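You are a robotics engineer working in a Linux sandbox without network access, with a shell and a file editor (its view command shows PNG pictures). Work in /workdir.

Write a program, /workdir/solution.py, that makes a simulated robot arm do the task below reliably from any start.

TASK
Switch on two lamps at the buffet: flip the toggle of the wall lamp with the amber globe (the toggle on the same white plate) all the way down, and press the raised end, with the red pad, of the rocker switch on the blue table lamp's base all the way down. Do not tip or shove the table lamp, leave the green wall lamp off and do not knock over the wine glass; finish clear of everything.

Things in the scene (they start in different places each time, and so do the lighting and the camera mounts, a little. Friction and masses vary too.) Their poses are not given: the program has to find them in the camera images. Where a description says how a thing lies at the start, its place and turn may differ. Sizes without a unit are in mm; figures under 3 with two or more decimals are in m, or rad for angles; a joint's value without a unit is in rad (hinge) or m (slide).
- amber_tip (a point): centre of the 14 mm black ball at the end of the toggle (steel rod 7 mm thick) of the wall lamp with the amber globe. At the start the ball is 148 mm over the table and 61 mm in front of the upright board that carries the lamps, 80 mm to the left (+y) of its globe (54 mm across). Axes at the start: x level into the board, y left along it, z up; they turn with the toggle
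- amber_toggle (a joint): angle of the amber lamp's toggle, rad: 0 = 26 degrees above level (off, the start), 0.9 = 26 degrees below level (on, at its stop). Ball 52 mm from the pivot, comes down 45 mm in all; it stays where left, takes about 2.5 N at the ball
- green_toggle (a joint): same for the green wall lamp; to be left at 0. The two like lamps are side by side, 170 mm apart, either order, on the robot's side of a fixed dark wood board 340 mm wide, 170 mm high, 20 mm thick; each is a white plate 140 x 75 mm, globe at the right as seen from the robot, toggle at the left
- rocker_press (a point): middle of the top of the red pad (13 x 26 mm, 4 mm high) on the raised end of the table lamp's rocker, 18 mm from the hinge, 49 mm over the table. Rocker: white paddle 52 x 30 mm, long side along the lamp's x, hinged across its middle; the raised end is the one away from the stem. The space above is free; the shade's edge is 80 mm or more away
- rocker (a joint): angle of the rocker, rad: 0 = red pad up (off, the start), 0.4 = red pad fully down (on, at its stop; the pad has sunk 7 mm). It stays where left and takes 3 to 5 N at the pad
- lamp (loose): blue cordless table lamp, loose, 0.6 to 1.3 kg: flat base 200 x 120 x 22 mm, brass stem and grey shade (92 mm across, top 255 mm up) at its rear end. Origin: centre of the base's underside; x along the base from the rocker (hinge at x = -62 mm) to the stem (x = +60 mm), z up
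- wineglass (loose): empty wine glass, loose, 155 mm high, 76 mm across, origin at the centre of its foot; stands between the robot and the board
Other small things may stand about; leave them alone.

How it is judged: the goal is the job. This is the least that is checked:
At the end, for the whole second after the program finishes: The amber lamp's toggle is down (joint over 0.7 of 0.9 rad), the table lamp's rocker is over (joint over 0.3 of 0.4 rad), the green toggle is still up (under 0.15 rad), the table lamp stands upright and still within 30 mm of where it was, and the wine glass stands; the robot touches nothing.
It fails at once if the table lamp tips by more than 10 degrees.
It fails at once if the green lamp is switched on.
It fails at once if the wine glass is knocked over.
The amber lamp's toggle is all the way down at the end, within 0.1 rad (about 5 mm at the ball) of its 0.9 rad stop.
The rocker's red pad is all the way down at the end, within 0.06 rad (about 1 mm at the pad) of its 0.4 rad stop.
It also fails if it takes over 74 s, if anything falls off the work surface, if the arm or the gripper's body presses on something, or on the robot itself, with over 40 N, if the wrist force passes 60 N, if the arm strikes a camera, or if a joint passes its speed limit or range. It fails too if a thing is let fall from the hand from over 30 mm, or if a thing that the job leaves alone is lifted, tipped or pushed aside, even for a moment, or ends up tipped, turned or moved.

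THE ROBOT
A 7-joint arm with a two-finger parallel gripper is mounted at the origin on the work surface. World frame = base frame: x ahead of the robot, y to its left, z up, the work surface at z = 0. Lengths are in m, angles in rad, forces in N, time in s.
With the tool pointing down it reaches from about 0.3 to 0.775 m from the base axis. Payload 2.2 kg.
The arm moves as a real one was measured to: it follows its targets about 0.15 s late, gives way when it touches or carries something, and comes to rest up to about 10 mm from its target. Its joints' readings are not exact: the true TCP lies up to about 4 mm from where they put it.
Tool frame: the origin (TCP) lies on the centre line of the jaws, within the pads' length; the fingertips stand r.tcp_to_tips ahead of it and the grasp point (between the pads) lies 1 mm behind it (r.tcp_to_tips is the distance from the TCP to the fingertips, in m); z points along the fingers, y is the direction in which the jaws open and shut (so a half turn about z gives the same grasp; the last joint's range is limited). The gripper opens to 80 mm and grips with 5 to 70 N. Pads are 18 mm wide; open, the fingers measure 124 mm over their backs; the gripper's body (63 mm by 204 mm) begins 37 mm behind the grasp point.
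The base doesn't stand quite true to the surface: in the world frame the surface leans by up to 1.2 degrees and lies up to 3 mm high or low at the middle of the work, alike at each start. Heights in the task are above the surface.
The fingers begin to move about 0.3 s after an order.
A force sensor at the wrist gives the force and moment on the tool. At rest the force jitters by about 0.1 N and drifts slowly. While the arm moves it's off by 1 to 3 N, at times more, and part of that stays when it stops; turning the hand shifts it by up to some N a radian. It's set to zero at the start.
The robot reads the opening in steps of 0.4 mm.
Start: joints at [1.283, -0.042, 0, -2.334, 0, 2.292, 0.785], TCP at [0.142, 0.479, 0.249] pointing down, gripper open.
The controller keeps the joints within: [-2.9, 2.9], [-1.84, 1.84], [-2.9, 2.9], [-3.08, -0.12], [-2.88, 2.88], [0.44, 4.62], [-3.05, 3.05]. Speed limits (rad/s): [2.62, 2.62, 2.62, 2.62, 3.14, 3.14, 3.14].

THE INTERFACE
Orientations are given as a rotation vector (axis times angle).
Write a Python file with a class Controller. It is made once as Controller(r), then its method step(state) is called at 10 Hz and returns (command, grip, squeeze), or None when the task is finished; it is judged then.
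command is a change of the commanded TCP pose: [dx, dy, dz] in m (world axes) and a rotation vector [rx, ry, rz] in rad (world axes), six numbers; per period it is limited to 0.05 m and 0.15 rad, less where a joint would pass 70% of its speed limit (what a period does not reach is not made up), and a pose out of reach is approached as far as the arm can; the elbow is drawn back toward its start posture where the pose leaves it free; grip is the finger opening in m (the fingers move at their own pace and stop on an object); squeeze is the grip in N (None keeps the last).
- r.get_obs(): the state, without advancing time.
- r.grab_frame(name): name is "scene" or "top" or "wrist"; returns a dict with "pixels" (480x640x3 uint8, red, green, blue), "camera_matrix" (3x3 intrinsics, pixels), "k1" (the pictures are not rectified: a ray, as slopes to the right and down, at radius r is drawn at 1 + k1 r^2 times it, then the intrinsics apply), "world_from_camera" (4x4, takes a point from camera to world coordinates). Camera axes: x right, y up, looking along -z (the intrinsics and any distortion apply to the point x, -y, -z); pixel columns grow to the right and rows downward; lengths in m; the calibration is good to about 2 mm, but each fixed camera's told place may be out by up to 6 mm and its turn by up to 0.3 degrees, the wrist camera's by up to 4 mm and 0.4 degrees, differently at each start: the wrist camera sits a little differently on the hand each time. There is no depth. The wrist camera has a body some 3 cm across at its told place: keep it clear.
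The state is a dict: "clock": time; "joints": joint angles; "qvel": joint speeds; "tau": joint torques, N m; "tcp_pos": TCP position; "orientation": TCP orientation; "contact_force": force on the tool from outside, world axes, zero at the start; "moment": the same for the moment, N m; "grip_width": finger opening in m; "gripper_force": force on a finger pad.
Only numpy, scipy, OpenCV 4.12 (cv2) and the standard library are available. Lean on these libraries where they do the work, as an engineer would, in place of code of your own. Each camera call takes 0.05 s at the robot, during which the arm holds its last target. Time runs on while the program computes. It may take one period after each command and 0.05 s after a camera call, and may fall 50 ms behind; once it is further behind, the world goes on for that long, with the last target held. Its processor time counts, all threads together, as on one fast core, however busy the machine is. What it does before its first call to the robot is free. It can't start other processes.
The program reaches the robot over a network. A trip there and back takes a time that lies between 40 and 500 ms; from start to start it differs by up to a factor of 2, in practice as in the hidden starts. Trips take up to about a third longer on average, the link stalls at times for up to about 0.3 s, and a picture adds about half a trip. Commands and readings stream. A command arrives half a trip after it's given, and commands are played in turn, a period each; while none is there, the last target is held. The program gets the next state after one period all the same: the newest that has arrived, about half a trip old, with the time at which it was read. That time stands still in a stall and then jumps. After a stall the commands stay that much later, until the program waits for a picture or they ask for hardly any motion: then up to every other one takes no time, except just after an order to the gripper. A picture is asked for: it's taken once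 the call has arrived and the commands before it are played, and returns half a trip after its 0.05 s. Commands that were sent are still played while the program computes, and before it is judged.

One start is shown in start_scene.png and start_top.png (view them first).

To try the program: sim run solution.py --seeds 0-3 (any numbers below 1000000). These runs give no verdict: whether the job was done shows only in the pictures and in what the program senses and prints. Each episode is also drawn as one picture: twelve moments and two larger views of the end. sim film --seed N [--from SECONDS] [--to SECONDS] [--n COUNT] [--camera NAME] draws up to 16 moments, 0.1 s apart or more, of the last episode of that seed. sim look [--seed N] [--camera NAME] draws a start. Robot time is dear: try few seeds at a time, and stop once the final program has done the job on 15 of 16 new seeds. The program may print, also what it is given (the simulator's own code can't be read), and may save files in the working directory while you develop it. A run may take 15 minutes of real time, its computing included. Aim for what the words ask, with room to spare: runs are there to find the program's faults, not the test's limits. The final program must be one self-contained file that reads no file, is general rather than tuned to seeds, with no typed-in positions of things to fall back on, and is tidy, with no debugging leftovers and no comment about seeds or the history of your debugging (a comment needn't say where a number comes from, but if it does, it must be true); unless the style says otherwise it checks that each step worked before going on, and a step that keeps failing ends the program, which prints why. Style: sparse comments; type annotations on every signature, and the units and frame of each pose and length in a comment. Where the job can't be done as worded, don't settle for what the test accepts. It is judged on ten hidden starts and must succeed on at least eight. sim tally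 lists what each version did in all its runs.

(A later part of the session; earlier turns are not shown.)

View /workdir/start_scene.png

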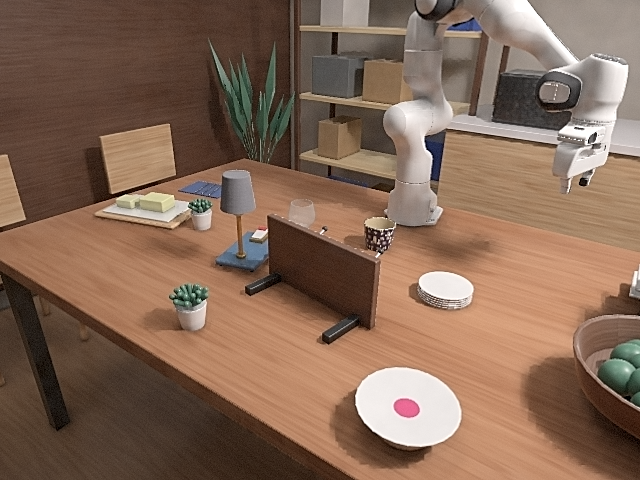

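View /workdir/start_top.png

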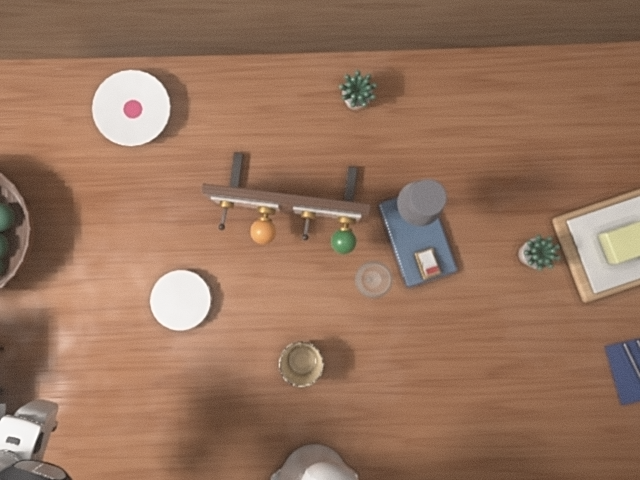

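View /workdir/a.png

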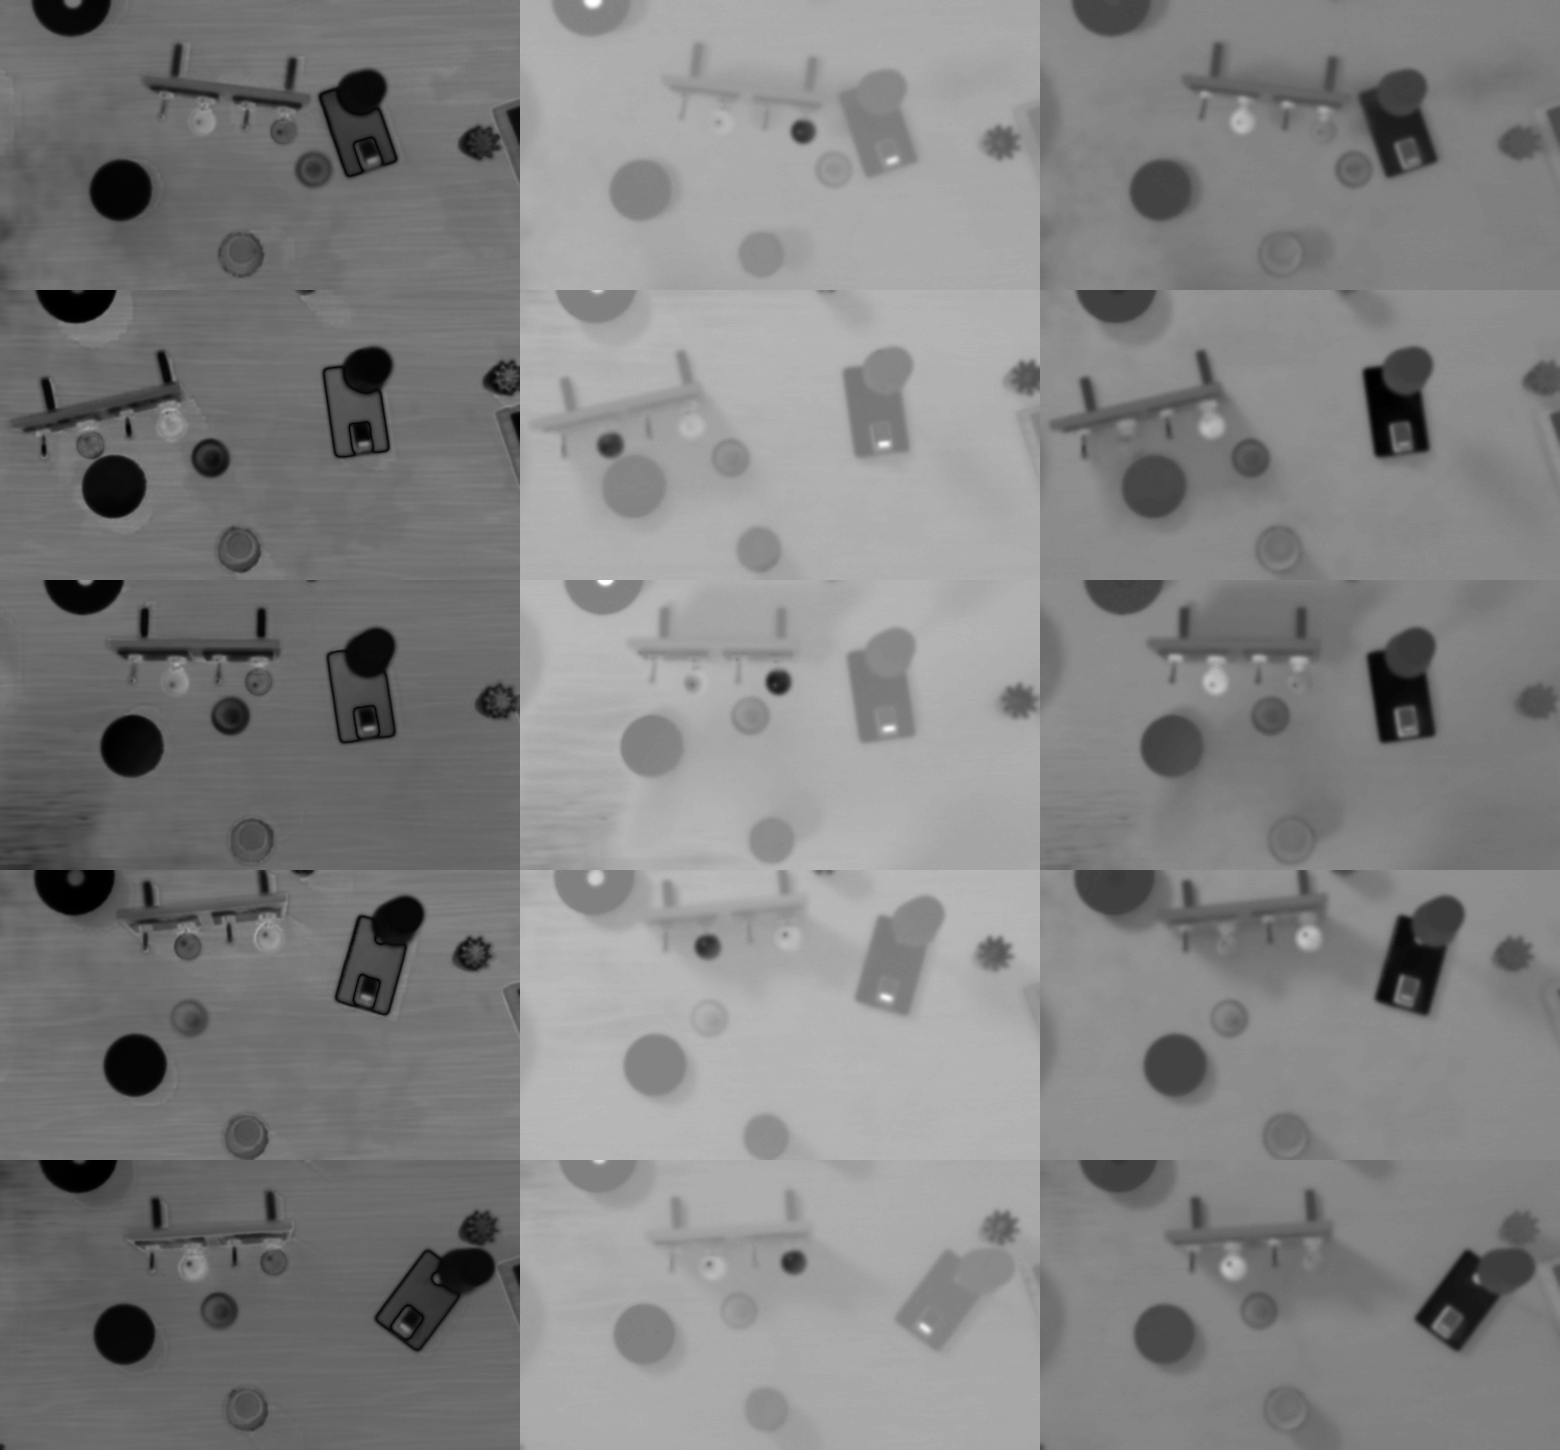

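```bash
cd /workdir; cat > dev/base.py <<'E'
import cv2, numpy as np
from scipy.spatial.transform import Rotation
class View:
    def __init__(self, frame):
        self.rgb=frame['pixels']; self.K=np.asarray(frame['camera_matrix'],float)
        self.dist=np.array([frame['k1'],0,0,0.]); T=np.asarray(frame['world_from_camera'])
        self.R=T[:3,:3]*[1,-1,-1]; self.eye=T[:3,3]
        self.lab=cv2.cvtColor(cv2.GaussianBlur(self.rgb.astype(np.float32)/255,(0,0),1.0),cv2.COLOR_RGB2LAB)
    def project(self,p):
        c=(np.reshape(p,(-1,3))-self.eye)@self.R
        s=c[:,:2]/c[:,2:]; s=s*(1+self.dist[0]*(s**2).sum(1,keepdims=True))
        return (s@self.K[:2,:2].T+self.K[:2,2]).reshape(np.shape(p)[:-1]+(2,))
    def rays(self,px):
        s=cv2.undistortPoints(np.reshape(px,(-1,1,2)).astype(float),self.K,self.dist)[:,0]
        d=np.c_[s,np.ones(len(s))]@self.R.T
        return (d/np.linalg.norm(d,axis=1,keepdims=True)).reshape(np.shape(px)[:-1]+(3,))
    def at_height(self,px,z):
        d=self.rays(px); return self.eye+d*(z-self.eye[2])/d[...,2:]
def disc_score(ch,r,gap=2.5):
    h,w=ch.shape; pad=int(r+gap)+2; P=cv2.copyMakeBorder(ch,pad,pad,pad,pad,cv2.BORDER_REPLICATE)
    def sh(o):
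        x,y=np.rint(o).astype(int)+pad; return P[y:y+h,x:x+w]
    a=np.linspace(0,2*np.pi,20,endpoint=False)
    e=np.array([sh((r-gap)*u)-sh((r+gap)*u) for u in np.c_[np.cos(a),np.sin(a)]])
    return e.mean(0)-e.std(0)
def peaks(s,n,r):
    s=cv2.GaussianBlur(s,(0,0),0.8); out=[]
    for _ in range(n):
        _,v,_,p=cv2.minMaxLoc(s); out.append((v,np.array(p,float))); cv2.circle(s,p,int(r),-1e3,-1)
    return out
def survey(v):
    f=v.K[0,0]; r=f*0.027/(v.eye[2]-0.125)
    G=peaks(disc_score(-v.lab[...,1],r),3,r); A=peaks(disc_score(v.lab[...,2].copy(),r),3,r)
    sat=cv2.cvtColor(cv2.GaussianBlur(v.rgb.astype(np.float32)/255,(0,0),1.0),cv2.COLOR_RGB2HSV)[...,1]
    rg=f*0.037/(v.eye[2]-0.11)
    W=peaks(disc_score(-sat,rg)*100,3,rg)
    blue=(v.lab[...,2]<-8).astype(np.uint8)
    n,l,st,c=cv2.connectedComponentsWithStats((v.lab[...,1]>28).astype(np.uint8))
    Rr=[(blue[max(int(c[i,1])-20,0):int(c[i,1])+20,max(int(c[i,0])-20,0):int(c[i,0])+20].mean(),st[i,4],c[i]) for i in range(1,n)]
    Rr.sort(key=lambda x:-x[0])
    return G,A,W,Rr
E
cat > dev/t1.py <<'E'
from base import *
import pickle
np.set_printoptions(precision=3,suppress=True)
d=pickle.load(open('../data/p0.pkl','rb'))
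for i in range(41):
    f=dict(d['top']); f['pixels']=cv2.imread(f'../data/look_{i}.png')[...,::-1].copy(); v=View(f)
    G,A,W,Rr=survey(v)
    g,a,w=v.at_height(G[0][1],.125),v.at_height(A[0][1],.125),v.at_height(W[0][1],.11)
    p=v.at_height(Rr[0][2],.049)
    y=(a-g)/np.linalg.norm(a-g); y*=np.sign(y[1]); ball=a+.08*y
    print(i,*[np.round([x[0] for x in X[:2]],1) for X in (G,A,W)],round(np.linalg.norm(g-a),3),[(round(float(x[0]),2),int(x[1])) for x in Rr[:2]],'ball',ball[:2],'glass',w[:2],'pad',p[:2],np.round([np.linalg.norm((w-ball)[:2]),np.linalg.norm((w-p)[:2])],3))
E
cd dev; python3 t1.py
```

```text
0 [18.4  5.7] [7.7 6.2] [13.8 13.5] 0.164 [(0.19, 16), (0.0, 207)] ball [0.55  0.175] glass [ 0.834 -0.1  ] pad [ 0.462 -0.259] [0.395 0.405]
1 [16.9  7.2] [10.   9.5] [14.7 13.2] 0.361 [(0.3, 43), (0.0, 185)] ball [ 0.485 -0.115] glass [ 0.621 -0.445] pad [ 0.427 -0.198] [0.358 0.314]
2 [20.   6.5] [7.3 5.7] [15.2 13.6] 0.183 [(0.27, 20), (0.0, 218)] ball [ 0.516 -0.092] glass [ 0.553 -0.461] pad [ 0.469 -0.18 ] [0.371 0.293]
3 [21.7  6.6] [8.8 8.4] [12.9 12.3] 0.164 [(0.28, 30), (0.0, 225)] ball [0.619 0.198] glass [0.509 0.016] pad [ 0.469 -0.291] [0.213 0.31 ]
4 [19.9  6.3] [8.1 7.6] [12.7 12.4] 0.159 [(0.26, 41), (0.0, 222)] ball [0.521 0.134] glass [ 0.431 -0.494] pad [ 0.467 -0.269] [0.634 0.228]
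5 [18.7  6.1] [11.8  9.3] [12.6 12.1] 0.165 [(0.33, 38), (0.0, 150)] ball [0.593 0.242] glass [ 0.441 -0.456] pad [ 0.438 -0.189] [0.714 0.268]
6 [19.3  4.9] [6.6 6. ] [19.2 15.3] 0.44 [(0.23, 18), (0.0, 222)] ball [ 0.549 -0.245] glass [0.505 0.038] pad [ 0.533 -0.354] [0.286 0.393]
7 [15.7  6.2] [8.6 7.7] [14.  13.8] 0.164 [(0.29, 47), (0.0, 225)] ball [0.496 0.194] glass [ 0.46  -0.012] pad [ 0.399 -0.227] [0.209 0.223]
8 [21.1  5.4] [8.9 8.1] [12.7 11.2] 0.163 [(0.25, 22), (0.0, 224)] ball [0.582 0.063] glass [ 0.824 -0.116] pad [ 0.441 -0.364] [0.301 0.456]
9 [19.8  7.2] [13.3  6.6] [12.8 12.7] 0.163 [(0.27, 18), (0.0, 178)] ball [0.564 0.1  ] glass [ 0.819 -0.11 ] pad [ 0.375 -0.413] [0.331 0.538]
10 [17.7  6.2] [7.1 5.2] [14.7 14.2] 0.161 [(0.21, 21), (0.0, 211)] ball [0.626 0.064] glass [ 0.619 -0.474] pad [ 0.39  -0.316] [0.538 0.278]
11 [21.3  6.9] [8.4 6.7] [14.5 12. ] 0.43 [(0.27, 27), (0.0, 199)] ball [ 0.42  -0.251] glass [ 0.817 -0.133] pad [ 0.378 -0.348] [0.415 0.49 ]
12 [17.9  7.5] [8.4 8.3] [21.1 14.8] 0.164 [(0.32, 36), (0.0, 106)] ball [0.492 0.235] glass [0.446 0.081] pad [ 0.476 -0.242] [0.161 0.324]
13 [18.4  5.5] [8.1 7.9] [12.1 11.1] 0.163 [(0.27, 39)] ball [0.603 0.217] glass [ 0.832 -0.123] pad [ 0.477 -0.439] [0.41  0.475]
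14 [19.5  5.6] [12.7  7.9] [13.3 11.9] 0.165 [(0.29, 43), (0.0, 67)] ball [0.584 0.337] glass [ 0.494 -0.436] pad [ 0.556 -0.286] [0.779 0.162]
15 [17.3  6.8] [12.   7.6] [11.5 10.1] 0.163 [(0.32, 32)] ball [0.576 0.097] glass [ 0.832 -0.141] pad [ 0.498 -0.306] [0.35  0.372]
16 [20.9  7.1] [9.7 7.8] [13.7 12.3] 0.161 [(0.3, 36)] ball [0.579 0.01 ] glass [ 0.493 -0.497] pad [ 0.499 -0.308] [0.514 0.19 ]
17 [20.4  4.7] [11.1  9.9] [15.  12.2] 0.164 [(0.3, 35), (0.0, 204)] ball [ 0.58  -0.033] glass [0.511 0.018] pad [ 0.532 -0.316] [0.086 0.334]
18 [18.3  6.8] [9.8 9. ] [14.7 14.6] 0.162 [(0.3, 30), (0.0, 173)] ball [0.558 0.315] glass [0.5   0.004] pad [ 0.486 -0.243] [0.317 0.247]
19 [15.2  5.6] [7.7 7. ] [14.7 14.3] 0.498 [(0.32, 18), (0.0, 210)] ball [ 0.543 -0.103] glass [ 0.514 -0.457] pad [ 0.552 -0.2  ] [0.355 0.261]
20 [21.4  5.9] [9.4 6.9] [13.2 12.3] 0.165 [(0.26, 13), (0.0, 227)] ball [0.6   0.182] glass [ 0.836 -0.108] pad [ 0.405 -0.179] [0.374 0.437]
21 [16.3  6.1] [8.4 6.7] [12.9 11. ] 0.363 [(0.28, 26), (0.0, 208)] ball [ 0.52  -0.143] glass [ 0.429 -0.466] pad [ 0.513 -0.249] [0.335 0.233]
22 [24.7  5.7] [8.8 5.8] [17.5 13. ] 0.167 [(0.28, 39), (0.0, 222)] ball [0.582 0.23 ] glass [0.513 0.04 ] pad [ 0.487 -0.253] [0.202 0.295]
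23 [22.5  6.9] [10.6  9.7] [13.8 13.2] 0.163 [(0.35, 24), (0.0, 210)] ball [0.646 0.193] glass [0.527 0.044] pad [ 0.483 -0.34 ] [0.191 0.386]
24 [17.9  6.2] [7.9 6. ] [14.9 12.2] 0.161 [(0.21, 31), (0.0, 222)] ball [0.496 0.154] glass [ 0.817 -0.147] pad [ 0.393 -0.333] [0.44  0.463]
25 [17.3  6. ] [10.6  7.6] [11.7 10.4] 0.163 [(0.29, 29), (0.0, 98)] ball [0.564 0.196] glass [0.482 0.065] pad [ 0.446 -0.328] [0.154 0.394]
26 [18.7  6. ] [8.3 8.1] [14.6 13. ] 0.164 [(0.27, 35), (0.0, 193)] ball [0.631 0.03 ] glass [ 0.602 -0.455] pad [ 0.402 -0.17 ] [0.486 0.349]
27 [17.8  6.7] [7.8 7.3] [15.7 14.4] 0.521 [(0.31, 31), (0.0, 240)] ball [ 0.507 -0.181] glass [ 0.534 -0.448] pad [ 0.501 -0.281] [0.268 0.171]
28 [22.   6.2] [8.4 6.2] [14.6 12.1] 0.33 [(0.3, 34), (0.0, 206)] ball [ 0.581 -0.124] glass [ 0.555 -0.504] pad [ 0.599 -0.221] [0.381 0.287]
29 [19.1  5.8] [7.3 7.2] [13.6 13.5] 0.603 [(0.28, 45), (0.0, 216)] ball [ 0.496 -0.245] glass [ 0.83  -0.137] pad [ 0.475 -0.354] [0.351 0.416]
30 [18.4  6.7] [10.7  7.5] [17.5 13.7] 0.164 [(0.3, 37)] ball [0.638 0.042] glass [ 0.615 -0.455] pad [ 0.533 -0.249] [0.498 0.222]
31 [22.5  6.5] [10.2  8.3] [15.4 14.2] 0.16 [(0.31, 40), (0.0, 206)] ball [0.596 0.026] glass [ 0.51  -0.445] pad [ 0.485 -0.335] [0.479 0.113]
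32 [22.6  6.6] [9.9 8.8] [15.1 14. ] 0.394 [(0.31, 44), (0.0, 221)] ball [ 0.552 -0.16 ] glass [ 0.569 -0.456] pad [ 0.549 -0.265] [0.296 0.192]
33 [24.   5.5] [8.1 7.5] [15.1 14.3] 0.166 [(0.3, 26), (0.0, 247)] ball [0.548 0.337] glass [ 0.849 -0.144] pad [ 0.443 -0.302] [0.567 0.436]
34 [18.4  5.1] [6.  4.9] [14.1 10.6] 0.364 [(0.16, 21), (0.0, 199)] ball [ 0.492 -0.131] glass [ 0.539 -0.45 ] pad [ 0.466 -0.228] [0.322 0.234]
35 [16.6  4.3] [10.7  6.9] [12.6 10.9] 0.164 [(0.29, 14), (0.0, 166)] ball [0.59  0.088] glass [ 0.479 -0.498] pad [ 0.485 -0.168] [0.596 0.33 ]
36 [16.6  5.9] [11.3  7. ] [16.2 15.2] 0.165 [(0.31, 20), (0.0, 214)] ball [0.457 0.182] glass [ 0.522 -0.425] pad [ 0.58  -0.249] [0.611 0.185]
37 [23.4  6.9] [8.6 7.5] [16.8 14.8] 0.267 [(0.31, 49), (0.0, 249)] ball [ 0.515 -0.147] glass [ 0.455 -0.067] pad [ 0.505 -0.253] [0.1   0.193]
38 [15.9  6.1] [9.4 8.6] [20.2 12.1] 0.34 [(0.29, 31), (0.0, 162)] ball [ 0.478 -0.06 ] glass [0.446 0.083] pad [ 0.453 -0.153] [0.147 0.236]
39 [19.6  7.1] [8.8 7.8] [16.6 13.8] 0.161 [(0.29, 29), (0.0, 207)] ball [0.474 0.154] glass [ 0.496 -0.441] pad [ 0.592 -0.243] [0.595 0.22 ]
40 [21.2  6.7] [8.9 5.7] [14.  12.2] 0.164 [(0.23, 33), (0.0, 216)] ball [0.54  0.227] glass [ 0.395 -0.092] pad [ 0.476 -0.232] [0.35  0.162]
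```

```bash
cd /workdir; cat dev/base.py > dev/probe1.py; cat >> dev/probe1.py <<'E'
import pickle
np.set_printoptions(precision=4,suppress=True)
def down(yaw): return Rotation.from_euler('xz',[np.pi,yaw])
class Controller:
    def __init__(s,r):
        s.r=r; s.g=None; s.log=[]; s.fr=[]; s.grip=0.08
    def step(s,st):
        s.st=st
        if s.g is None:
            s.p=np.array(st['tcp_pos']); s.R=Rotation.from_rotvec(st['orientation']); s.g=s.main()
        s.log.append((st,s.p.copy()))
        try: c=next(s.g)
        except StopIteration:
            pickle.dump((s.log,s.fr),open('/workdir/data/p1.pkl','wb')); return None
        s.p=s.p+c[:3]; s.R=Rotation.from_rotvec(c[3:])*s.R
        return c,s.grip,20
    def move(s,p,R,v=0.25,w=1.0):
        d=np.r_[p-s.p,(R*s.R.inv()).as_rotvec()]
        n=int(max(np.linalg.norm(d[:3])/v,np.linalg.norm(d[3:])/w)*15)+3
        u=np.linspace(0,1,n+1); u=u*u*(3-2*u)
        for k in np.diff(u): yield d*k
    def wait(s,n):
        for _ in range(n): yield np.zeros(6)
    def snap(s,c='wrist'):
        f=s.r.grab_frame(c); o=s.r.get_obs(); s.fr.append((c,f,o)); 
        print(c,o['clock'],o['tcp_pos'],o['tcp_pos']-s.p,(Rotation.from_rotvec(o['orientation'])*s.R.inv()).as_rotvec(),o['contact_force'],o['joints'])
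        return View(f)
    def main(s):
        v=s.snap('top'); s.snap()
        G,A,W,Rr=survey(v)
        g,a=v.at_height(G[0][1],.125),v.at_height(A[0][1],.125); pad=v.at_height(Rr[0][2],.049)
        y=(a-g)/np.linalg.norm(a-g); y*=np.sign(y[1]); ball=a+.08*y; x=np.cross(y,[0,0,1]); yaw=np.arctan2(x[1],x[0])
        s.grip=0
        yield from s.move(s.p+[0,0,.05],s.R)
        R=down(yaw+np.pi)
        for off in (x*.07+[0,0,.14],[0,0,.12],[0,0,.06]):
            yield from s.move(ball+off,R); yield from s.wait(8); s.snap()
        yield from s.move(ball+[0,0,.19],R)
        R=down(np.pi-.2)
        for h in (.27,.12,.04):
            yield from s.move(pad+[0,0,h],R if h>.2 else R); yield from s.wait(8); s.snap()
            if h==.12: break
        s.snap('scene')
E
sim run dev/probe1.py --seeds 0; python3 -c "
import pickle,cv2,numpy as np
l,fr=pickle.load(open('data/p1.pkl','rb'))
im=[f[1]['pixels'][...,::-1] for f in fr[1:]]
cv2.imwrite('a.png',np.vstack([np.hstack(im[:3]),np.hstack(im[3:6])]))"
```

View /workdir/a.png

```text
seed 0: ran (17.98 s, 0.25 s of it while the program computed)
  peaks (forces smoothed over 0.04 s; joint_speed as a share of its limit): {'wrist_N': 1.1, 'joint_speed': 0.38}
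  printed:
    top 0.2083 [0.1416 0.4783 0.2483] [-0.  0.  0.] [ 0. -0.  0.] [-0.0253  0.0617  0.0673] [ 1.2829 -0.0427  0.0001 -2.3374 -0.      2.2923  0.7854]
    wrist 0.5583 [0.1416 0.4782 0.2483] [-0. -0. -0.] [-0. -0.  0.] [-0.3255 -0.0333  0.0653] [ 1.2829 -0.0426  0.0001 -2.3374 -0.      2.2922  0.7854]
    wrist 6.3167 [0.6232 0.1238 0.264 ] [-0.0021  0.0023 -0.001 ] [ 0.0117 -0.0115 -0.0153] [-2.8355 -2.7251 -0.087 ] [ 0.3907  0.3187 -0.2164 -1.8192  0.0912  2.1426 -2.261 ]
    wrist 8.1 [0.5554 0.1202 0.2427] [-0.0001  0.0026 -0.0023] [0.0105 0.031  0.006 ] [-2.3335 -2.1857  0.2081] [ 0.335   0.1699 -0.1301 -2.074   0.0481  2.2136 -2.2416]
    wrist 9.8333 [0.5516 0.1191 0.183 ] [-0.0038  0.0015 -0.002 ] [0.0085 0.0253 0.0047] [-2.8877 -2.8347  0.2745] [ 0.2892  0.2496 -0.0811 -2.1366  0.0477  2.3618 -2.2413]
    wrist 14.0333 [ 0.446  -0.1687  0.3166] [ 0.0024  0.0019 -0.0024] [ 0.0092  0.0188 -0.0158] [-2.967  -1.6562  0.2777] [-0.1661 -0.1904 -0.1889 -2.3044 -0.0383  2.0962 -2.4721]
    wrist 16.3167 [ 0.4401 -0.1684  0.1689] [-0.0035  0.0023 -0.0001] [-0.0039  0.0276 -0.0085] [-2.8134 -1.7779  0.1005] [-0.2571  0.0449 -0.105  -2.4708 -0.0142  2.491  -2.4984]
    scene 16.6083 [ 0.4401 -0.1684  0.1689] [-0.0035  0.0022 -0.0001] [-0.0038  0.0275 -0.0086] [-2.5338 -1.8127 -0.1176] [-0.2598  0.0449 -0.1024 -2.4708 -0.0142  2.491  -2.4984]
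seed 0 drawn, picture: /workdir/pics/film_2_0.png
1 run
```

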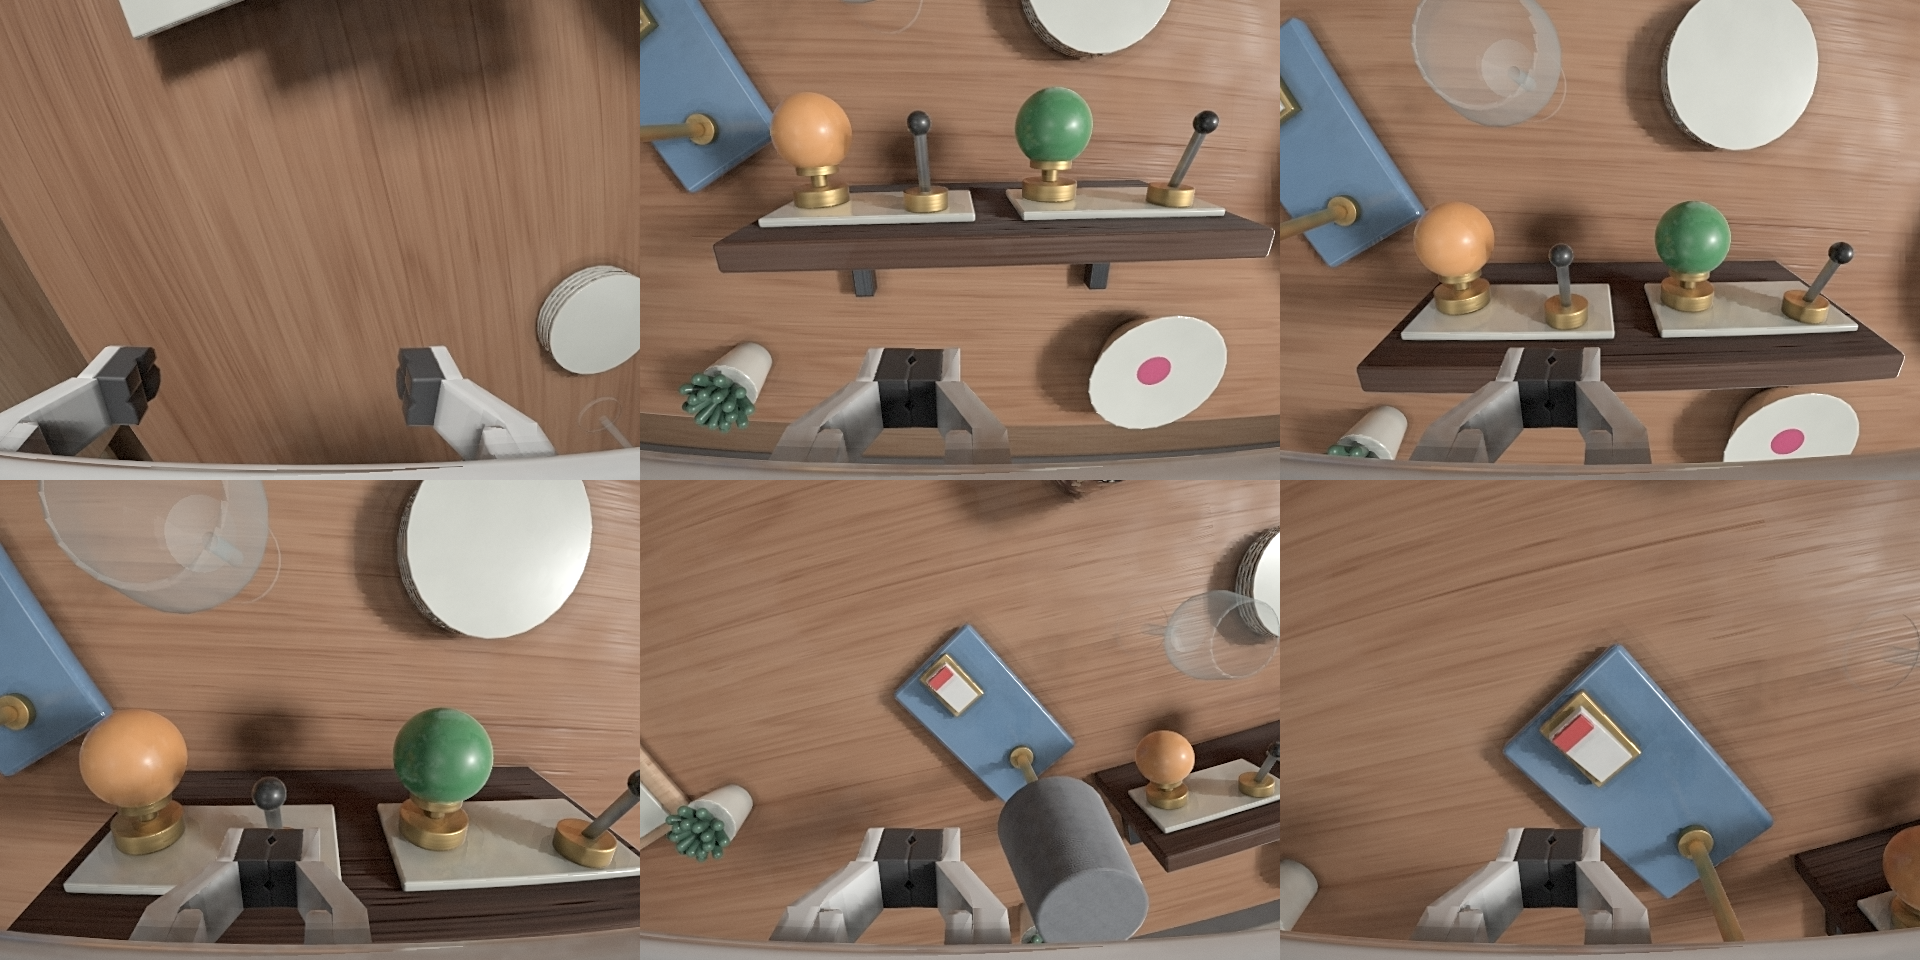

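```bash
cd /workdir/dev; cat > t2.py <<'E'
from base import *
import pickle
np.set_printoptions(precision=4,suppress=True)
l,fr=pickle.load(open('../data/p1.pkl','rb'))
V=[View(f[1]) for f in fr]
def tri(obs):
    A=np.zeros((3,3));b=np.zeros(3)
    for i,p in obs:
        d=V[i].rays(np.array(p,float));M=np.eye(3)-np.outer(d,d);A+=M;b+=M@V[i].eye
    x=np.linalg.solve(A,b); return x,[np.round(V[i].project(x)-p,1) for i,p in obs]
print('ball',tri([(2,(278.5,123)),(3,(281,255)),(4,(268.5,314))]))
print('ball2',tri([(2,(565.5,122)),(3,(561,253))]))
print('amber',tri([(2,(171,131)),(3,(174,240)),(4,(134,279)),(5,(524,278))]))
print('green',tri([(2,(414,124)),(3,(413,238)),(4,(443,275))]))
print('pad',tri([(5,(301,197)),(6,(291,252))]))
print('board',tri([(2,(79,271)),(3,(86,390))]),tri([(2,(629,256)),(3,(619,376))]))
G,A,W,Rr=survey(V[0]); print(V[0].at_height(G[0][1],.125),V[0].at_height(A[0][1],.125),V[0].at_height(Rr[0][2],.049))
for i in (1,2,5):
    o=fr[i][2];T=np.eye(4);T[:3,:3]=Rotation.from_rotvec(o['orientation']).as_matrix();T[:3,3]=o['tcp_pos']
    print(np.linalg.inv(T)@fr[i][1]['world_from_camera'],o['grip_width'])
    print(V[i].project(np.array([[.009,0,.008],[.009,.04,.008],[.009,-.04,.008],[.009,0,-.010]])@T[:3,:3].T+T[:3,3]))
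z=lambda i,x,y:cv2.resize(V[i].rgb[y:y+120,x:x+160,::-1],None,fx=5,fy=5,interpolation=cv2.INTER_CUBIC)
cv2.imwrite('../a.png',np.vstack([np.hstack([z(1,50,320),z(1,350,320)]),np.hstack([z(5,190,320),z(6,220,195)])]))
for st,p in l[5:90]: print(round(st['clock'],2),p,(st['tcp_pos']-p)*1e3,st['contact_force'].round(1))
E
python3 t2.py
```

View /workdir/a.png

```text
ball (array([0.5519, 0.1139, 0.1464]), [array([ 0.6, -0.1]), array([-0.3,  0.2]), array([-0.4, -0.2])])
ball2 (array([0.5419, 0.2828, 0.1437]), [array([ 0.5, -0.1]), array([-0.5, -0. ])])
amber (array([0.5612, 0.0328, 0.1009]), [array([0.7, 1.1]), array([-0.3, -1.1]), array([-0.4, -1.5]), array([0.4, 0.8])])
green (array([0.5496, 0.2022, 0.1024]), [array([0.3, 0.2]), array([-0.4, -0.8]), array([0.1, 0.7])])
pad (array([ 0.4412, -0.1724,  0.053 ]), [array([-0.6, -0.2]), array([1. , 0.3])])
board (array([ 0.637 , -0.0013,  0.1709]), [array([ 2.5, -0.4]), array([-2.4,  0.6])]) (array([0.6191, 0.3379, 0.1614]), [array([0.5, 0. ]), array([-0.5, -0.1])])
[0.5507 0.2016 0.125 ] [0.5599 0.0377 0.125 ] [ 0.4436 -0.1706  0.049 ]
[[ 0.0007  0.9401  0.341   0.0742]
 [ 1.     -0.0002 -0.0014  0.0172]
 [-0.0013  0.341  -0.9401 -0.0837]
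 [ 0.      0.      0.      1.    ]] 0.080514
[[269.9034 335.2223]
 [393.6675 335.0895]
 [148.8461 333.7218]
 [260.4112 374.1693]]
[[ 0.0005  0.9399  0.3415  0.0743]
 [ 1.     -0.0011  0.0014  0.0171]
 [ 0.0017  0.3415 -0.9399 -0.0837]
 [ 0.      0.      0.      1.    ]] 0.000378
[[271.0918 335.2592]
 [394.7629 335.3168]
 [150.2993 333.5782]
 [261.6331 374.1845]]
[[ 0.0002  0.94    0.3411  0.0741]
 [ 1.      0.0008 -0.0028  0.0172]
 [-0.0029  0.3411 -0.94   -0.0836]
 [ 0.      0.      0.      1.    ]] 0.000378
[[269.4152 335.0331]
 [393.2492 334.7441]
 [148.205  333.686 ]
 [259.9312 373.9936]]
1.23 [0.1416 0.4782 0.2946] [  0.9653   3.2429 -40.0613] [-0.   0.4 -1.3]
1.32 [0.1416 0.4782 0.2983] [  1.4514   4.9019 -33.6045] [-0.9  0.5 -1. ]
1.43 [0.1425 0.4776 0.2982] [  0.6253   5.9528 -18.4741] [ 0.4 -0.7 -0. ]
1.53 [0.1453 0.4755 0.298 ] [-2.4214  6.9876 -6.6983] [-0.6  0.7  0.7]
1.63 [0.1497 0.4722 0.2977] [-7.2819  8.8676 -0.9471] [-0.  -0.1  1.4]
1.73 [0.1558 0.4678 0.2973] [-13.326   12.4447  -0.2883] [-0.2  0.2 -0.3]
1.83 [0.1634 0.4622 0.2968] [-19.0126  16.8961  -0.0766] [-0.5  0.3 -0.1]
1.93 [0.1724 0.4555 0.2962] [-23.3309  21.3625  -0.2357] [0.4 0.4 0.4]
2.03 [0.1827 0.4479 0.2955] [-26.5866  25.479   -0.9971] [0.7 0.8 0.2]
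2.13 [0.1943 0.4394 0.2947] [-29.6455  29.2507  -1.8301] [-0.8  0.5  0.5]
2.23 [0.207  0.43   0.2938] [-32.8794  32.4512  -1.9612] [-0.5  1.   0.2]
2.33 [0.2207 0.4199 0.2928] [-36.1534  34.9596  -1.5155] [-0.1  2.   0.2]
2.43 [0.2353 0.4091 0.2918] [-39.1127  36.8302  -0.8551] [-0.1  0.5 -1.3]
2.53 [0.2508 0.3977 0.2908] [-41.7343  38.2295  -0.3165] [-3.4 -0.1  0.4]
2.63 [0.267  0.3858 0.2897] [-44.104   39.3913   0.0697] [-1.  0. -0.]
2.73 [0.2838 0.3733 0.2885] [-46.2487  40.3594   0.365 ] [ 0.1  1.4 -1.9]
2.83 [0.3012 0.3605 0.2873] [-48.1573  41.1396   0.6572] [-0.6  1.3  0. ]
2.92 [0.319  0.3474 0.2861] [-51.2134  42.7402   1.0283] [ 0.7 -0.2 -0.2]
3.03 [0.3372 0.334  0.2848] [-51.3435  41.98     1.2726] [-0.6 -1.1  2.1]
3.13 [0.3556 0.3204 0.2836] [-52.8794  41.8431   1.8859] [-1.6  0.5 -0.1]
3.23 [0.3741 0.3068 0.2823] [-54.8514  40.9509   2.6758] [-0.6 -0.9 -0.8]
3.33 [0.3928 0.293  0.281 ] [-57.3149  39.4695   3.5265] [-0.9 -1.2 -1. ]
3.43 [0.4113 0.2794 0.2797] [-59.8446  37.9607   4.7107] [-2.  -0.1  1.6]
3.53 [0.4297 0.2658 0.2785] [-61.5885  36.7545   5.9522] [-0.7 -0.5 -1.9]
3.63 [0.4479 0.2524 0.2772] [-62.0623  35.8614   6.662 ] [-3.6 -0.8 -2.3]
3.73 [0.4657 0.2392 0.276 ] [-61.6169  34.9684   6.7235] [-2.3 -1.   0.4]
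3.83 [0.4831 0.2264 0.2748] [-60.596   33.777    6.5091] [-1.1 -1.3  0.7]
3.93 [0.4999 0.214  0.2736] [-59.3163  32.3466   6.3798] [-3.2 -0.2 -1.6]
4.03 [0.5161 0.2021 0.2725] [-58.015   31.2889   6.3443] [-3.5 -0.6  1.1]
4.13 [0.5316 0.1907 0.2715] [-56.3299  30.2424   6.3137] [-2.4 -4.6 -0.3]
4.22 [0.5462 0.1799 0.2704] [-55.5475  29.9721   6.2403] [-2.3 -3.   0.7]
4.33 [0.5599 0.1698 0.2695] [-51.4818  27.4986   5.8164] [-3.3 -1.5  0.1]
4.43 [0.5726 0.1604 0.2686] [-48.1566  25.4693   5.3978] [-3.8 -1.5 -0.1]
4.53 [0.5842 0.1519 0.2678] [-44.283   22.9424   4.9301] [-1.8 -0.4 -1.1]
4.62 [0.5945 0.1443 0.2671] [-41.2518  21.3135   4.5431] [-1.4 -3.  -0.2]
4.73 [0.6035 0.1376 0.2665] [-35.9689  18.3951   3.8093] [-1.8 -2.9  0.9]
4.83 [0.6111 0.132  0.266 ] [-32.0011  15.9696   3.1915] [-2.5 -2.4 -0.7]
4.93 [0.6172 0.1275 0.2656] [-27.7156  13.1551   2.7302] [-1.6 -1.2  0.5]
5.03 [0.6216 0.1243 0.2653] [-23.0468  10.0265   2.269 ] [-2.2 -2.8 -0.8]
5.13 [0.6244 0.1222 0.2651] [-18.0209   6.7146   1.7066] [-4.1 -3.  -1.5]
5.23 [0.6253 0.1215 0.265 ] [-12.6146   3.2665   1.0951] [-2.2 -3.5 -0. ]
5.33 [0.6253 0.1215 0.265 ] [-7.7864  0.4354  0.5158] [-2.4 -2.8 -0.4]
5.43 [0.6253 0.1215 0.265 ] [-4.5936 -0.9934  0.0785] [-2.6 -2.6 -0.3]
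5.53 [0.6253 0.1215 0.265 ] [-3.0539 -1.058  -0.2153] [-2.5 -2.9 -0.1]
5.62 [0.6253 0.1215 0.265 ] [-2.7113 -0.3417 -0.2438] [-3.  -2.2  0. ]
5.73 [0.6253 0.1215 0.265 ] [-2.6492  0.5876 -0.2351] [-2.4 -2.7  0.6]
5.83 [0.6253 0.1215 0.265 ] [-2.554   1.0182 -0.3639] [-2.7 -2.6 -0.2]
5.93 [0.6253 0.1215 0.265 ] [-2.4552  1.2171 -0.5492] [-2.4 -2.2 -0. ]
6.03 [0.6253 0.1215 0.265 ] [-2.3479  1.4529 -0.6861] [-2.6 -2.5 -0. ]
6.42 [0.6215 0.1213 0.2639] [1.8328 2.5402 0.0944] [-2.8 -2.4 -0.3]
6.52 [0.6115 0.1208 0.261 ] [11.8776  3.0882  2.9769] [-2.8 -2.7 -0.1]
6.62 [0.5978 0.12   0.2571] [25.3908  4.05    6.7936] [-2.7 -2.3  0. ]
6.72 [0.5829 0.1191 0.2529] [39.2469  5.3399  9.9647] [-2.  -3.   1.3]
6.82 [0.5693 0.1184 0.249 ] [47.8371  5.9892  8.6113] [-1.4 -2.9 -0.1]
6.92 [0.5593 0.1178 0.2461] [46.5132  5.7927  4.7209] [-3.6 -2.4  0.7]
7.02 [0.5554 0.1176 0.245 ] [36.0058  5.097   1.4   ] [-2.8 -2.7  0.4]
7.12 [0.5554 0.1176 0.245 ] [21.7186  4.3245 -0.9822] [-3.4 -1.9  0.7]
7.22 [0.5554 0.1176 0.245 ] [ 9.5944  3.7103 -2.2818] [-3.8 -1.9 -0.3]
7.32 [0.5554 0.1176 0.245 ] [ 2.266   3.2254 -2.4609] [-3.1 -2.3  0. ]
7.42 [0.5554 0.1176 0.245 ] [-0.1886  2.8061 -1.932 ] [-3.5 -2.4  0.1]
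7.52 [0.5554 0.1176 0.245 ] [-0.2666  2.5131 -1.873 ] [-2.4 -2.7 -0. ]
7.62 [0.5554 0.1176 0.245 ] [-0.1563  2.4231 -2.0762] [-2.6 -2.5  0.1]
7.72 [0.5554 0.1176 0.245 ] [-0.109   2.5058 -2.1441] [-2.3 -2.4  0.1]
7.82 [0.5554 0.1176 0.245 ] [-0.0997  2.6042 -2.1978] [-2.5 -2.2  0. ]
8.2 [0.5554 0.1176 0.2406] [-0.0371  2.5519  2.1058] [-2.5 -2.6 -0. ]
8.29 [0.5554 0.1176 0.2294] [-0.0363  2.5407 13.2024] [-2.5 -2.4 -0.1]
8.4 [0.5554 0.1176 0.215 ] [-0.1831  2.5565 27.3112] [-2.4 -2.8  0.7]
8.5 [0.5554 0.1176 0.2006] [-1.3793  2.3575 39.1671] [-2.3 -2.3  0.8]
8.6 [0.5554 0.1176 0.1894] [-3.9473  1.7349 43.0721] [-2.6 -3.2  0.6]
8.7 [0.5554 0.1176 0.185 ] [-6.0006  1.0739 34.5419] [-3.  -3.8  1. ]
8.79 [0.5554 0.1176 0.185 ] [-6.6656  0.7036 20.0792] [-1.6 -2.6 -0.3]
8.9 [0.5554 0.1176 0.185 ] [-6.0844  0.6442  5.3852] [-2.9 -3.4 -1.3]
9.0 [0.5554 0.1176 0.185 ] [-4.9268  0.871  -1.4717] [-2.8 -3.1 -0.5]
9.1 [0.5554 0.1176 0.185 ] [-4.2267  1.0445 -2.0643] [-2.9 -2.5  0.2]
9.2 [0.5554 0.1176 0.185 ] [-3.8119  1.1015 -1.8491] [-2.7 -2.7  0. ]
9.3 [0.5554 0.1176 0.185 ] [-3.7716  1.1643 -1.8591] [-2.8 -2.7  0.1]
9.4 [0.5554 0.1176 0.185 ] [-3.7713  1.2334 -1.8775] [-2.7 -2.7  0.2]
9.45 [0.5554 0.1176 0.185 ] [-3.777   1.2916 -1.8916] [-2.8 -2.6  0.1]
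9.93 [0.5554 0.1176 0.1886] [-3.7922  1.499  -5.6172] [-3.  -2.6 -0. ]
10.03 [0.5554 0.1176 0.1985] [ -3.8003   1.5034 -15.5096] [-2.7 -2.6  0. ]
10.13 [0.5554 0.1176 0.2131] [ -3.5368   1.5863 -29.8152] [-2.6 -2.7 -0.6]
10.23 [0.5554 0.1176 0.2308] [ -1.6924   2.0461 -45.2386] [-4.  -1.9 -0.6]
10.33 [0.5554 0.1176 0.25  ] [  1.9084   2.8598 -57.3815] [-2.  -2.9 -1.6]
10.43 [0.5554 0.1176 0.2692] [  4.6483   3.6279 -63.6342] [-2.  -2.1 -0.7]
10.53 [0.5554 0.1176 0.2869] [  5.5796   4.0945 -62.7296] [-1.7 -3.   0.4]
```

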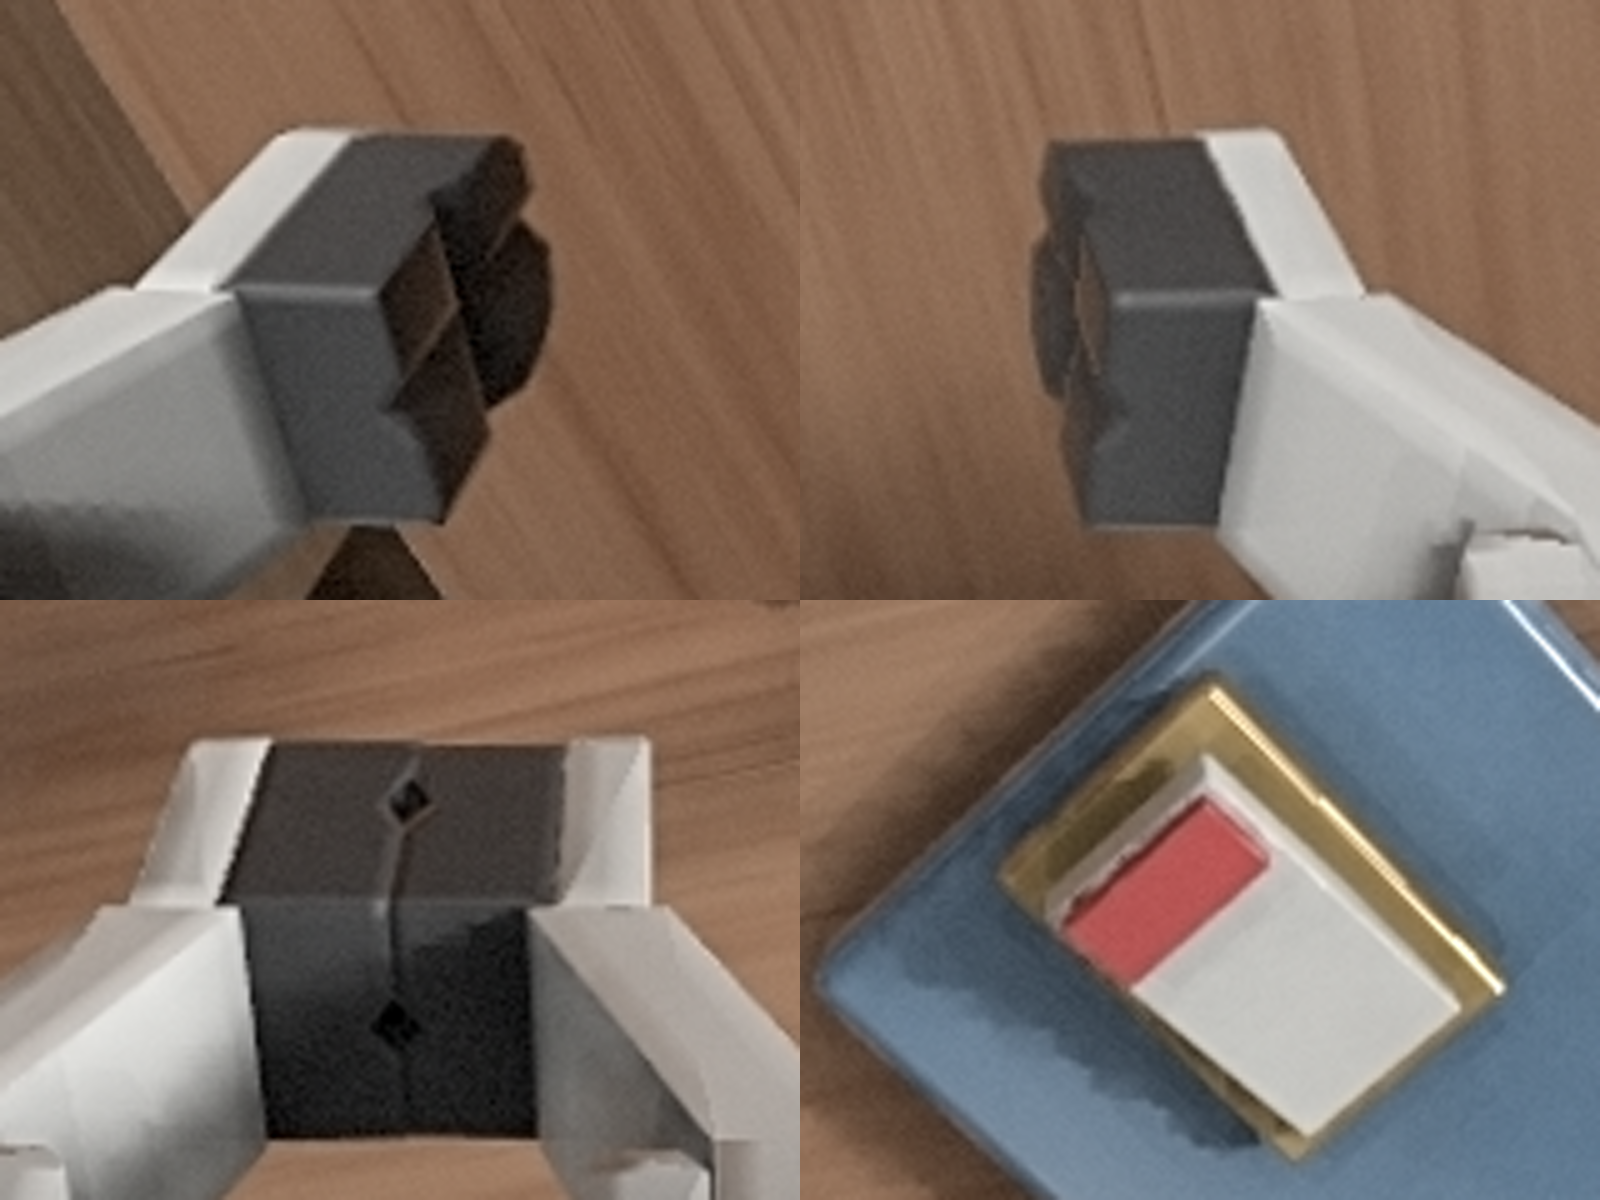

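```bash
cd /workdir/dev; cat > probe2.py <<'E'
import numpy as np, pickle, os
class Controller:
    def __init__(s,r): s.r=r
    def step(s,st):
        d={c:s.r.grab_frame(c) for c in ('top','wrist')}; d['st']=s.r.get_obs()
        n=0
        while os.path.exists(f'/workdir/data/s_{n}.pkl'): n+=1
        pickle.dump(d,open(f'/workdir/data/s_{n}.pkl','wb')); print(n,d['st']['clock'])
        return None
E
cd ..; sim run dev/probe2.py --seeds 1-12 | grep -v peaks; python3 -c "
import pickle,cv2,numpy as np
im=[pickle.load(open(f'data/s_{i}.pkl','rb'))['wrist']['pixels'][300:440,40:520,::-1] for i in range(12)]
cv2.imwrite('a.png',np.vstack([np.hstack(im[3*j:3*j+3]) for j in range(4)]))"
```

View /workdir/a.png

```text
seed 1: ran (1.82 s)
  printed:
    0 0.45
seed 2: ran (1.8 s)
  printed:
    2 0.4333
seed 3: ran (1.82 s)
  printed:
    1 0.45
seed 4: ran (1.82 s)
  printed:
    3 0.45
seed 5: ran (1.91 s)
  printed:
    4 0.5167
seed 6: ran (2.02 s)
  printed:
    6 0.6083
seed 7: ran (1.8 s)
  printed:
    5 0.4333
seed 8: ran (1.97 s)
  printed:
    7 0.5833
seed 9: ran (1.97 s)
  printed:
    8 0.575
seed 10: ran (1.88 s)
  printed:
    9 0.5083
seed 11: ran (1.88 s)
  printed:
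    10 0.5083
seed 12: ran (2.01 s)
  printed:
    11 0.6083
12 run
```

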